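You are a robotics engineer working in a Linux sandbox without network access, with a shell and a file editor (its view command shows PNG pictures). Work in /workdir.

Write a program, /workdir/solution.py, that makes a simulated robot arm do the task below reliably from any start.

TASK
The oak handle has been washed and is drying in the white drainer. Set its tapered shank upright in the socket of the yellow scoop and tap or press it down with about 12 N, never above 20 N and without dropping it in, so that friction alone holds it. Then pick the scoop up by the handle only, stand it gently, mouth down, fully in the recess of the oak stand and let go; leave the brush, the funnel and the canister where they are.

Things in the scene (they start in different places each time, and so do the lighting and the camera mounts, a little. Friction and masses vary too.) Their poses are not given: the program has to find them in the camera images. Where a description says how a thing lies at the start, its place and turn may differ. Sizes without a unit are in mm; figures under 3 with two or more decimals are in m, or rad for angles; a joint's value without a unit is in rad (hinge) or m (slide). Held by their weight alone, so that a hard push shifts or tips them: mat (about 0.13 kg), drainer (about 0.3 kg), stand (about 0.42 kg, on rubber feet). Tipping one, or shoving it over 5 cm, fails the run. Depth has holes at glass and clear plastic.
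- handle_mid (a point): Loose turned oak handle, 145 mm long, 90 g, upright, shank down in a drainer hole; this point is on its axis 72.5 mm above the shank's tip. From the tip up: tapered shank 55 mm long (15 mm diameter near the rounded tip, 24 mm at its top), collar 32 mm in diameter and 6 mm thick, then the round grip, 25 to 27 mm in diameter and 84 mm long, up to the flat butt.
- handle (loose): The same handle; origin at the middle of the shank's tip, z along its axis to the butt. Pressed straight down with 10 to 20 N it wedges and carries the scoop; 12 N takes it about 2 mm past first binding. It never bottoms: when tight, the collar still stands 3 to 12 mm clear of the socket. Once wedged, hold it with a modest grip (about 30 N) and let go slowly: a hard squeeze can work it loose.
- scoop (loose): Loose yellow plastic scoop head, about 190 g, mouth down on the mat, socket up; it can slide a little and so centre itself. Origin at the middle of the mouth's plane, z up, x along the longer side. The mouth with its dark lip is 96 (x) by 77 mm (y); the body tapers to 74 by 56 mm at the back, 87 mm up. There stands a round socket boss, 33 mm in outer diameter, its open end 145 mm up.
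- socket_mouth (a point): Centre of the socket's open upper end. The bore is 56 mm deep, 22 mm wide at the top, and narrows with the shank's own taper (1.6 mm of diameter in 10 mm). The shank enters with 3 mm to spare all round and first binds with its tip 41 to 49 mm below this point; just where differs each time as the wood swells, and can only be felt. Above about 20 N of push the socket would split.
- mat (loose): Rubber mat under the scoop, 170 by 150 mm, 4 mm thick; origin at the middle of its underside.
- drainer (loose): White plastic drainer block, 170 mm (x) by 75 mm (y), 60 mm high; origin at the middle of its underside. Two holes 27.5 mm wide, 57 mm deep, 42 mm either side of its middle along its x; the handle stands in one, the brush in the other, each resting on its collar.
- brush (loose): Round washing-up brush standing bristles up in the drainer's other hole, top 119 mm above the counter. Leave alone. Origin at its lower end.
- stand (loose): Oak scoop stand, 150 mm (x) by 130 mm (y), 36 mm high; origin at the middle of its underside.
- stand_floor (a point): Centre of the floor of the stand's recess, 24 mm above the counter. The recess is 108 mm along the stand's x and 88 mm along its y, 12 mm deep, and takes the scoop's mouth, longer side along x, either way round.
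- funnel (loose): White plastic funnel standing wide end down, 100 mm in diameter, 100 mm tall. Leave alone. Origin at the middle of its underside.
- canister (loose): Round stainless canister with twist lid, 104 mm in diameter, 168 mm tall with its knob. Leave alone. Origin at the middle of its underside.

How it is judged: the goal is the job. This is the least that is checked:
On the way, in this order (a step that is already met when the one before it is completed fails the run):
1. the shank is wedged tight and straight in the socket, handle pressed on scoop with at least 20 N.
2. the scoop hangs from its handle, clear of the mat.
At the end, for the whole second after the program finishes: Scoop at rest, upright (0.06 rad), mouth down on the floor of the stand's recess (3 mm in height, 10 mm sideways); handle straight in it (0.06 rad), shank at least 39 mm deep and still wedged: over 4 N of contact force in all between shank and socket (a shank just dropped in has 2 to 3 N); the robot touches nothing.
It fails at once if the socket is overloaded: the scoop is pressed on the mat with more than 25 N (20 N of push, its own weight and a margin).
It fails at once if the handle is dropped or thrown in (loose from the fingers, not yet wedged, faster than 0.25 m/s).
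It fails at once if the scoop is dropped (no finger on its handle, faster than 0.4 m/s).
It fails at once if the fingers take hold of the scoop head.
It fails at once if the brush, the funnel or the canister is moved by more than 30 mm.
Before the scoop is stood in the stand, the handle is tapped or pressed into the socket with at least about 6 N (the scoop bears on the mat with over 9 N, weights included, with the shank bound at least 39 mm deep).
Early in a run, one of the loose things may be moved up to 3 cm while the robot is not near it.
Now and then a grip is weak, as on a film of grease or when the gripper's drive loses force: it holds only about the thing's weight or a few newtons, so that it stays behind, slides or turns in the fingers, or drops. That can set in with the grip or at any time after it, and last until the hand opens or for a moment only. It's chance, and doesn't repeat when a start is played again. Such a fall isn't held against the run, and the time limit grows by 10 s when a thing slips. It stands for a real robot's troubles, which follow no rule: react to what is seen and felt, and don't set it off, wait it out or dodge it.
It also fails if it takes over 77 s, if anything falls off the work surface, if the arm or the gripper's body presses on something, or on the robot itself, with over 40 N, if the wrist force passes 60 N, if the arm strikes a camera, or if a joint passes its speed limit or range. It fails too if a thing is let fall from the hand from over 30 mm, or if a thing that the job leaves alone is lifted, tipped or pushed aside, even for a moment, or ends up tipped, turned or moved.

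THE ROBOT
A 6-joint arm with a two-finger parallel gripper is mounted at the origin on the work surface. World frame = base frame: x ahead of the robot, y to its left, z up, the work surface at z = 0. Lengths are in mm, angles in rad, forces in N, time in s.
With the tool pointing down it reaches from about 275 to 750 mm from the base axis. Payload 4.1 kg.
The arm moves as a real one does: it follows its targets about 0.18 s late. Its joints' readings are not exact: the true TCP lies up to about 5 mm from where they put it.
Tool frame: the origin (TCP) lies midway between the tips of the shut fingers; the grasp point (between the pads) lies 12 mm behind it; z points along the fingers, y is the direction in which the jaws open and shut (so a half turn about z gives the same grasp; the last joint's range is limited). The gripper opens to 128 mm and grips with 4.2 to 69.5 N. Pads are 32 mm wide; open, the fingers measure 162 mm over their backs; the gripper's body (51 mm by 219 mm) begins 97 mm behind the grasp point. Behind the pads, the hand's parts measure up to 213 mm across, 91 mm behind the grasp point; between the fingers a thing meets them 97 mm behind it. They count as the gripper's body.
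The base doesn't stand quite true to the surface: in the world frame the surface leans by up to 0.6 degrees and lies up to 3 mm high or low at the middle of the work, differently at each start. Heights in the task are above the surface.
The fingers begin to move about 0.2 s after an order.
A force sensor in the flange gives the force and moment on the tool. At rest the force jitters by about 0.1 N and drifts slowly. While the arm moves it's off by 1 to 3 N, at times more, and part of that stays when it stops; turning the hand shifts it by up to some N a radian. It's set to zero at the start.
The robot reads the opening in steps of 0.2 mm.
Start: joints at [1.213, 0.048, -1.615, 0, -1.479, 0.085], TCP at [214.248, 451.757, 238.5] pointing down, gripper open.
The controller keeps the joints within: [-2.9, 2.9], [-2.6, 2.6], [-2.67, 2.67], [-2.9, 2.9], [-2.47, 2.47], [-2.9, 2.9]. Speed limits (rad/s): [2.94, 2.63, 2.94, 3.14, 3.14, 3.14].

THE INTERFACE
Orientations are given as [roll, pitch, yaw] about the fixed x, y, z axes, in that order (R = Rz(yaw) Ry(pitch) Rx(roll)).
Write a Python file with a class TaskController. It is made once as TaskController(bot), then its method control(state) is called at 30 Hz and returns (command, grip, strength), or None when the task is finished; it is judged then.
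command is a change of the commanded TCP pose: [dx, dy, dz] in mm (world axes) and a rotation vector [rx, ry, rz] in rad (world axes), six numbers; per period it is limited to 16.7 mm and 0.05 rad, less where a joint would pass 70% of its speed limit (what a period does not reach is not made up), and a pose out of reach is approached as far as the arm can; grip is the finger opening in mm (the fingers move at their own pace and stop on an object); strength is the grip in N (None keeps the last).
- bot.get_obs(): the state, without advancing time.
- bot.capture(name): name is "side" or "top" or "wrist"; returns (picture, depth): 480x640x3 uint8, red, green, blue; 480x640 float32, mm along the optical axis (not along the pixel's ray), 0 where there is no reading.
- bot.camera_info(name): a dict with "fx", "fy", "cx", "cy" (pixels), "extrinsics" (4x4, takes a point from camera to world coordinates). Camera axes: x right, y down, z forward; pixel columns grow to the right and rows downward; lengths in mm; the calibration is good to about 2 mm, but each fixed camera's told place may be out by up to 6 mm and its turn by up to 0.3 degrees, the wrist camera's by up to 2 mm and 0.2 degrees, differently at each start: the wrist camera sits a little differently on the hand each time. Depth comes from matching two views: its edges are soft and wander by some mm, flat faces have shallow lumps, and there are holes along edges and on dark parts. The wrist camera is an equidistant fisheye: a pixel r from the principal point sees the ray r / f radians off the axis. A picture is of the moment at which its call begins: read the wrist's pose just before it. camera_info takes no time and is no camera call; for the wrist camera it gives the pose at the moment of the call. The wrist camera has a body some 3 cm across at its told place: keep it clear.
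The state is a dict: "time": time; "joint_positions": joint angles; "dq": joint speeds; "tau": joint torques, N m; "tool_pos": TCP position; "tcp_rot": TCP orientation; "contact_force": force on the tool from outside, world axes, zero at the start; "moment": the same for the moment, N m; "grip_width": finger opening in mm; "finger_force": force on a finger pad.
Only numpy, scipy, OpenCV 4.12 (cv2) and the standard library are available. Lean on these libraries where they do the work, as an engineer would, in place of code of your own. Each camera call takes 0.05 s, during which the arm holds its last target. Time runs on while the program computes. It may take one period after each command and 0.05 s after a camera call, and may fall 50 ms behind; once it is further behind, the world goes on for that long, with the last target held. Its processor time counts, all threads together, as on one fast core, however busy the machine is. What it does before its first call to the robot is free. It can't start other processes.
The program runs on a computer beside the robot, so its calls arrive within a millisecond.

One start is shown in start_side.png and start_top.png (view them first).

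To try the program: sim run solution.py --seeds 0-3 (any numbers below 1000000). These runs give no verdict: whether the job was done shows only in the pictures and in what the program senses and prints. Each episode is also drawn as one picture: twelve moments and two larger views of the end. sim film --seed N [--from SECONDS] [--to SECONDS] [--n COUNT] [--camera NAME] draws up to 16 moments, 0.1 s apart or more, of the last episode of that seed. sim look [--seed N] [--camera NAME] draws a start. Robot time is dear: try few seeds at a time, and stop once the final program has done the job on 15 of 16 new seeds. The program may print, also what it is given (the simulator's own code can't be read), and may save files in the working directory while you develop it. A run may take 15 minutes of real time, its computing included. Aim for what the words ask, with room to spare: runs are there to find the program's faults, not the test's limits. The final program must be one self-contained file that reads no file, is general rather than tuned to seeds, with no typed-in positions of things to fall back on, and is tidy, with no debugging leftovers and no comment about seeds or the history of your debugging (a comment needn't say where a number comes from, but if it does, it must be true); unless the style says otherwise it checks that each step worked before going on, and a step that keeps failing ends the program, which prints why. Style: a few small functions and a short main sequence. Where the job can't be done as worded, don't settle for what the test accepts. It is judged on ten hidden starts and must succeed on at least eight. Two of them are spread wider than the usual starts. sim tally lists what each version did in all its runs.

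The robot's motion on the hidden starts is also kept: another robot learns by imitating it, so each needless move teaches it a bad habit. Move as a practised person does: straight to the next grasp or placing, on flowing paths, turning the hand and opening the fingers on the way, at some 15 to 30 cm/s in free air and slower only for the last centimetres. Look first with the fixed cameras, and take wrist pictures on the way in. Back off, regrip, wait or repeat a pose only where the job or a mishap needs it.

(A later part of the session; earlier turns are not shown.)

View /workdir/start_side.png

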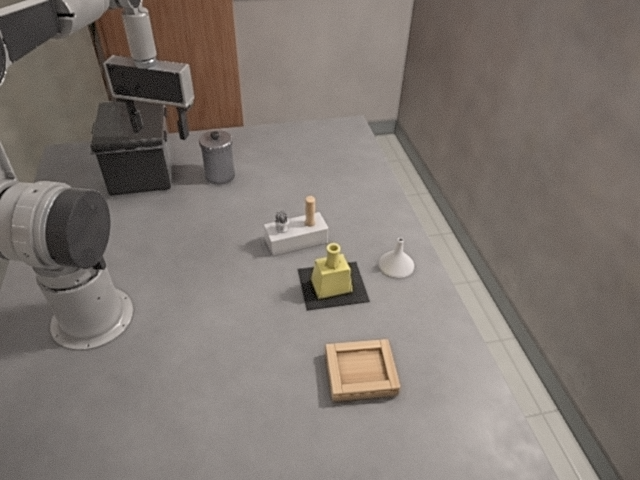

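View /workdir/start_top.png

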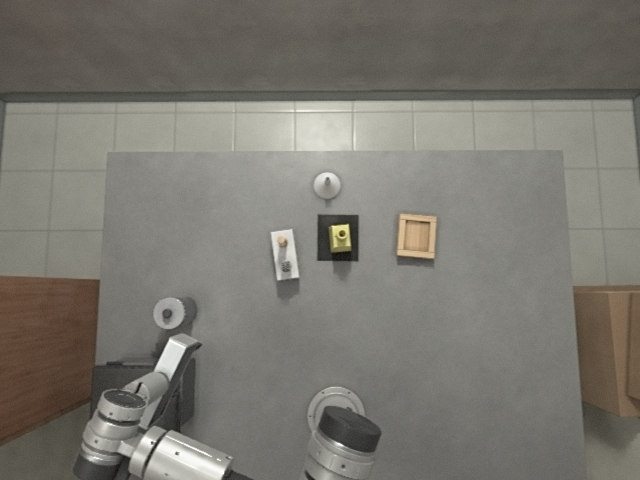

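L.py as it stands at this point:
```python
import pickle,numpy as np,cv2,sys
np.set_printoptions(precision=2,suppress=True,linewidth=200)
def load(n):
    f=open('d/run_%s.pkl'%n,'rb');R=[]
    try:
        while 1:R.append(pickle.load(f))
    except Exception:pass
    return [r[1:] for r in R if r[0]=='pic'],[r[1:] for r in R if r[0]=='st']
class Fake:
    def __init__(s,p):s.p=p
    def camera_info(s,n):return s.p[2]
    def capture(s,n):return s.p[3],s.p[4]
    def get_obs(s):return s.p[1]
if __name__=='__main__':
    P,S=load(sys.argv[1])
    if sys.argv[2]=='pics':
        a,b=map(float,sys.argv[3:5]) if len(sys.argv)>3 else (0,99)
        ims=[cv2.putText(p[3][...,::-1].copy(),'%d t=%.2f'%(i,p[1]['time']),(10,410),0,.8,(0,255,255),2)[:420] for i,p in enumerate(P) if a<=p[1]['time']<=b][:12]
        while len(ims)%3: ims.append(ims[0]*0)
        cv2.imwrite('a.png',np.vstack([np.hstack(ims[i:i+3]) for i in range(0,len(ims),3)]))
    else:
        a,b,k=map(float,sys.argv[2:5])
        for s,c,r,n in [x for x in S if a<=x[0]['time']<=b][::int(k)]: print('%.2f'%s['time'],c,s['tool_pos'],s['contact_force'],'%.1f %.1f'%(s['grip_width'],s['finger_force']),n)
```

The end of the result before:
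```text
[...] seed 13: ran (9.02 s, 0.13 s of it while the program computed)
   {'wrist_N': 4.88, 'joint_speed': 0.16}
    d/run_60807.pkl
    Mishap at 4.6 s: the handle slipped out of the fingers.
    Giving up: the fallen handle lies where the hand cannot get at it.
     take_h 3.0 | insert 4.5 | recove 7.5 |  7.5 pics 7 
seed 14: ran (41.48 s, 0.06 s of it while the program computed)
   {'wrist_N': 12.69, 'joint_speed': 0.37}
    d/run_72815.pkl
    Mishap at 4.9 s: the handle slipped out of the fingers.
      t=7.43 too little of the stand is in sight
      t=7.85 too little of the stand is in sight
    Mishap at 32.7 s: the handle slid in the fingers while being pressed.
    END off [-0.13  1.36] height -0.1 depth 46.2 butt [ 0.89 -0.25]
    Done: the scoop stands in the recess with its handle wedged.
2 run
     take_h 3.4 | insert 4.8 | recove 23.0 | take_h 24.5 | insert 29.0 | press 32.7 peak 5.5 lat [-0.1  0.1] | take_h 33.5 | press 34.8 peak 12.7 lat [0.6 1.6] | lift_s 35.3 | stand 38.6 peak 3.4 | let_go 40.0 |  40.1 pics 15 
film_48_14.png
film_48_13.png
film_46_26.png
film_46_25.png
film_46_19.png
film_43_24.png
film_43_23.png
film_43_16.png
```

View /workdir/pics/film_43_24.png

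```bash
cd /workdir; cat > F.py <<'E'
import pickle,sys
f=open('d/run_%s.pkl'%sys.argv[1],'rb')
try:
  while 1:
    r=pickle.load(f)
    if r[0]=='pic' and float(sys.argv[2])<r[2]['time']<float(sys.argv[3]): print('\n%.2f'%r[2]['time'],r[2]['tool_pos'].round(),r[2]['tcp_rot'].round(2),end=' ')
    if r[0]=='fit' and float(sys.argv[2])<r[1]<float(sys.argv[3]): print(r[2],r[3].round(1),round(r[4],2),end=' ')
except EOFError:print()
E
python3 F.py 78937 14 28;python3 F.py 85314 6 8; python3 F.py 52544 13.4 18; python3 -c "
from L import *
ims=[]
for n,ts in((78937,(14.2,21.3,23.3)),(85314,(6.5,6.85,7.2)),(52544,(14.4,15.5,17))):
    P,S=load(n);ims.append(np.hstack([min(P,key=lambda p:abs(p[1]['time']-t))[3][:420] for t in ts]))
cv2.imwrite('a.png',np.vstack(ims)[...,::-1])"
```

View /workdir/a.png

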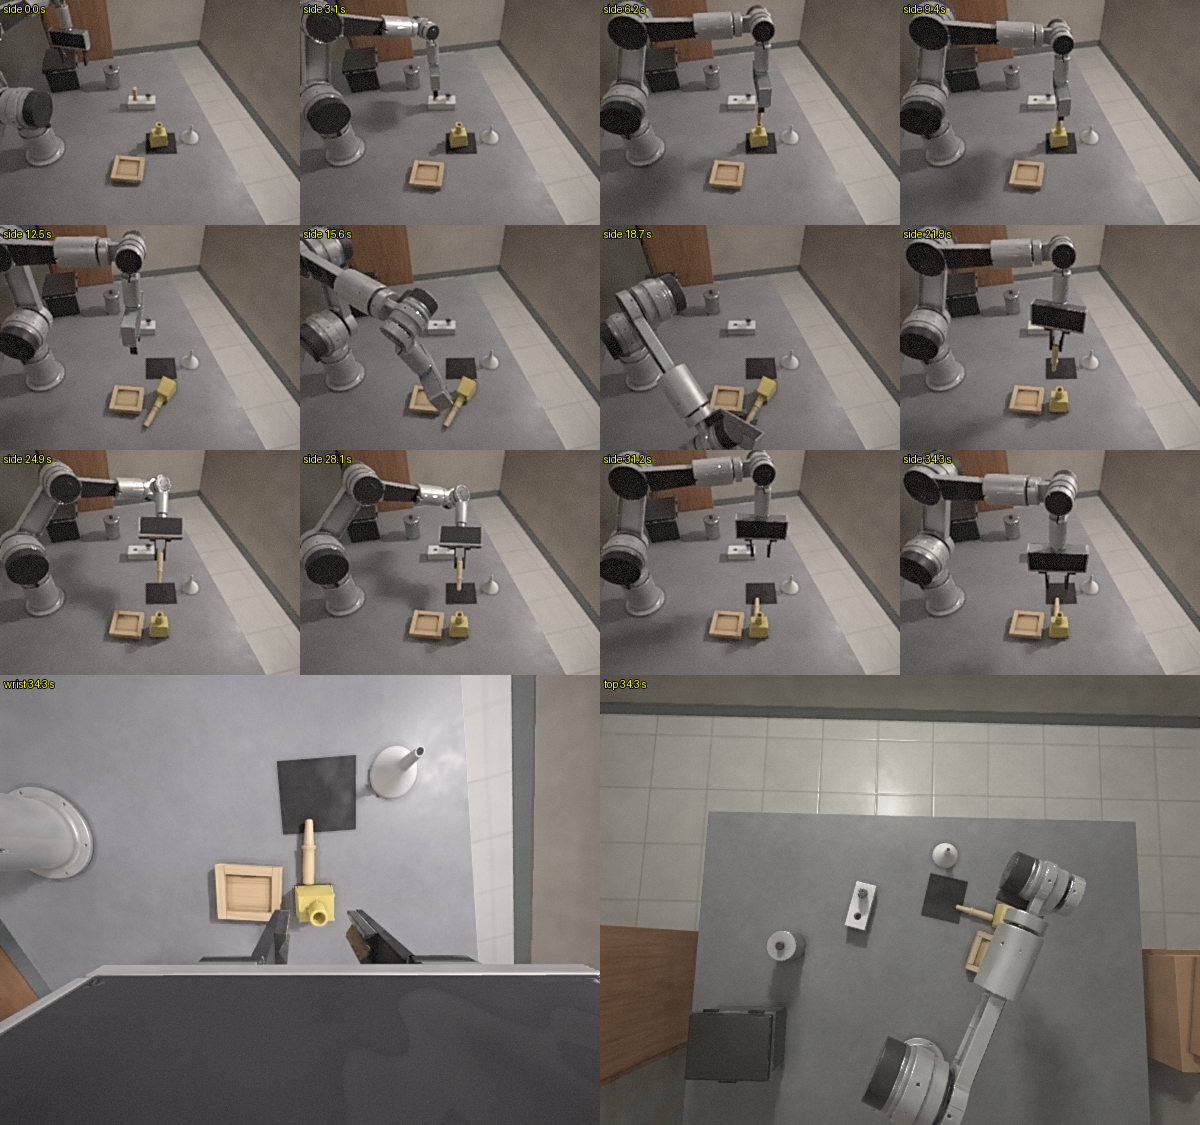

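```text

14.23 [545. 118. 302.] [ 3.13  0.   -0.17] handle [561.4  82.6 252.7] -0.01 handle [561.4  82.6 252.7] -0.01 scoop [563.8  59.  156.3] 0.16 handle [561.4  82.7 252.7] 0.01 scoop [563.8  59.  156.3] 0.16 stand [456.8 412.3  36.6] -0.23 handle [561.4  82.7 252.7] 0.01 scoop [563.8  59.  156.3] 0.16 
14.34 [545. 118. 302.] [ 3.13  0.   -0.17] handle [559.7  88.2 252.6] 0.01 
14.59 [546. 117. 302.] [ 3.13  0.   -0.17] handle [567.1  41.9 254.9] 0.03 
14.94 [559.  86. 289.] [ 3.13 -0.   -0.17] handle [561.5  81.9 252.6] 0.01 
15.29 [567.  51. 291.] [ 3.13 -0.01 -0.18] handle [565.1  59.3 253.9] 0.01 
15.64 [562.  76. 289.] [ 3.13 -0.   -0.17] handle [562.8  78.9 252.9] 0.01 
15.99 [565.  64. 289.] [ 3.13 -0.   -0.18] handle [565.3  56.5 253.7] 0.01 
16.34 [563.  75. 289.] [ 3.13 -0.   -0.17] handle [562.5  79.7 252.9] 0.05 handle [562.5  79.7 252.9] 0.05 scoop [563.9  57.9 156.4] 0.15 handle [562.4  79.8 252.9] 0.02 scoop [563.9  57.9 156.4] 0.15 stand [456.6 412.3  36.5] -0.22 handle [562.4  79.8 252.9] 0.02 scoop [563.9  57.9 156.4] 0.15 
16.45 [564.  66. 289.] [ 3.13 -0.   -0.17] handle [562.3  82.6 252.6] -0.0 
16.70 [565.  60. 289.] [ 3.13 -0.   -0.17] handle [563.1  77.1 253. ] -0.01 
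17.05 [563.  81. 289.] [ 3.13 -0.   -0.16] handle [567.1  46.  254.2] 0.04 
17.43 [564.  70. 289.] [ 3.13 -0.   -0.17] handle [564.2  66.2 253.7] 0.03 
17.78 [567.  51. 290.] [ 3.13 -0.   -0.17] handle [564.4  65.6 253.8] -0.02 
19.70 [563.  66. 219.] [ 3.13  0.   -0.17] handle [563.3  66.7 263. ] 0.01 scoop [561.1  54.2 163. ] 0.17 
20.95 [500. 265. 251.] [ 3.13 -0.   -0.36] stand [457.1 412.2  37.6] -0.23 handle [497.8 266.8 295. ] 0.03 scoop [497.2 254.  195.2] -0.03 
21.30 [474. 347. 251.] [ 3.13 -0.   -0.44] stand [457.7 412.3  37.7] -0.23 handle [471.8 348.7 295.7] 0.03 scoop [471.7 335.6 196.4] -0.11 
22.85 [463. 422. 249.] [ 3.13  0.02 -0.56] handle [462.8 423.1 292.9] 0.02 scoop [455.6 413.8 192.8] -0.25 
23.30 [463. 421. 261.] [ 3.13  0.02 -0.56] handle [462.1 422.6 305.6] 0.03 scoop [454.3 413.2 205.3] -0.24 
23.35 [463. 422. 265.] [ 3.13  0.02 -0.56] stand [457.6 412.4  38.7] -0.23 handle [462.6 423.1 309.2] 0.03 scoop [455.3 413.9 209. ] -0.24 
23.67 [463. 420. 266.] [ 3.13  0.02 -0.55] stand [457.6 413.   38.7] -0.24 handle [461.7 420.9 310.8] 0.03 scoop [454.1 406.9 210.8] -0.23 stand [457.5 413.   38.8] -0.23 handle [460.3 426.1 298.9] 0.03 scoop [458.7 414.1 199.3] -0.23 stand [457.7 413.3  38.8] -0.23 handle [460.7 427.3 299. ] 0.03 scoop [458.2 410.9 199.4] -0.24 stand [457.4 412.5  38.8] -0.23 handle [461.1 426.8 301.2] 0.06 scoop [457.4 417.1 201.3] -0.24 stand [457.5 412.1  38.8] -0.23 handle [463.5 425.5 298.6] 0.05 scoop [456.  411.3 198.4] -0.23 handle [461.5 427.3 301.9] 0.08 scoop [460.9 416.  202.4] -0.24 handle [462.1 427.6 307.9] 0.03 scoop [459.5 411.2 208.4] -0.24 stand [457.6 413.3  38.8] -0.23 handle [462.5 428.  311.4] 0.02 scoop [461.4 416.2 211.9] -0.24 stand [457.3 412.4  38.6] -0.23 handle [460.5 425.1 313.2] 0.04 scoop [459.5 413.1 213.9] -0.24 

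6.52 [ 539. -187.  266.] [ 3.14  0.   -0.24] 
6.87 [ 469. -136.  265.] [ 3.13  0.01 -0.24] 
7.22 [ 425. -104.  267.] [ 3.14 -0.   -0.24] scoop [ 423.4 -115.5  146.3] -0.17 handle [ 424.9 -105.1  311.8] 0.03 
7.57 [ 424. -106.  263.] [ 3.14  0.01 -0.24] scoop [ 423.7 -116.4  146.2] -0.16 handle [ 424.5 -107.4  307.5] -0.01 
handle [ 600.1 -268.6  285.4] 0.02 
14.42 [ 602. -269.  298.] [-3.14 -0.01 -0.27] 
14.47 [ 602. -269.  298.] [-3.14 -0.01 -0.27] scoop [ 632.5 -144.3  141.4] 0.65 handle [ 599.8 -268.   334.9] 0.02 
14.78 [ 604. -263.  298.] [-3.14 -0.01 -0.27] scoop [ 631.1 -149.3  141.3] 0.75 handle [ 601.8 -262.7  335.1] 0.02 
15.13 [ 621. -198.  284.] [-3.14  0.01 -0.26] scoop [ 623.  -138.9  143.5] 0.8 handle [ 619.  -197.6  321. ] 0.04 
15.48 [ 629. -148.  266.] [-3.14  0.04 -0.25] scoop [ 641.1 -155.   143.1] 1.18 handle [ 628.3 -147.8  303. ] 0.02 
15.83 [ 628. -143.  271.] [-3.14  0.03 -0.25] scoop [ 640.7 -151.3  143. ] 0.92 handle [ 626.7 -142.6  308.2] -0.03 
16.18 [ 641. -154.  264.] [-3.14  0.04 -0.25] scoop [ 639.4 -154.   145.7] 1.18 handle [ 640.6 -154.1  301.3] 0.03 
16.53 [ 641. -152.  270.] [-3.14  0.04 -0.25] scoop [ 642.2 -155.4  145. ] 1.19 handle [ 640.1 -152.1  306.3] 0.06 
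16.92 [ 642. -155.  271.] [-3.14  0.03 -0.24] scoop [ 643.4 -156.   144.9] 1.14 handle [ 640.6 -154.9  307.5] -0.01
```

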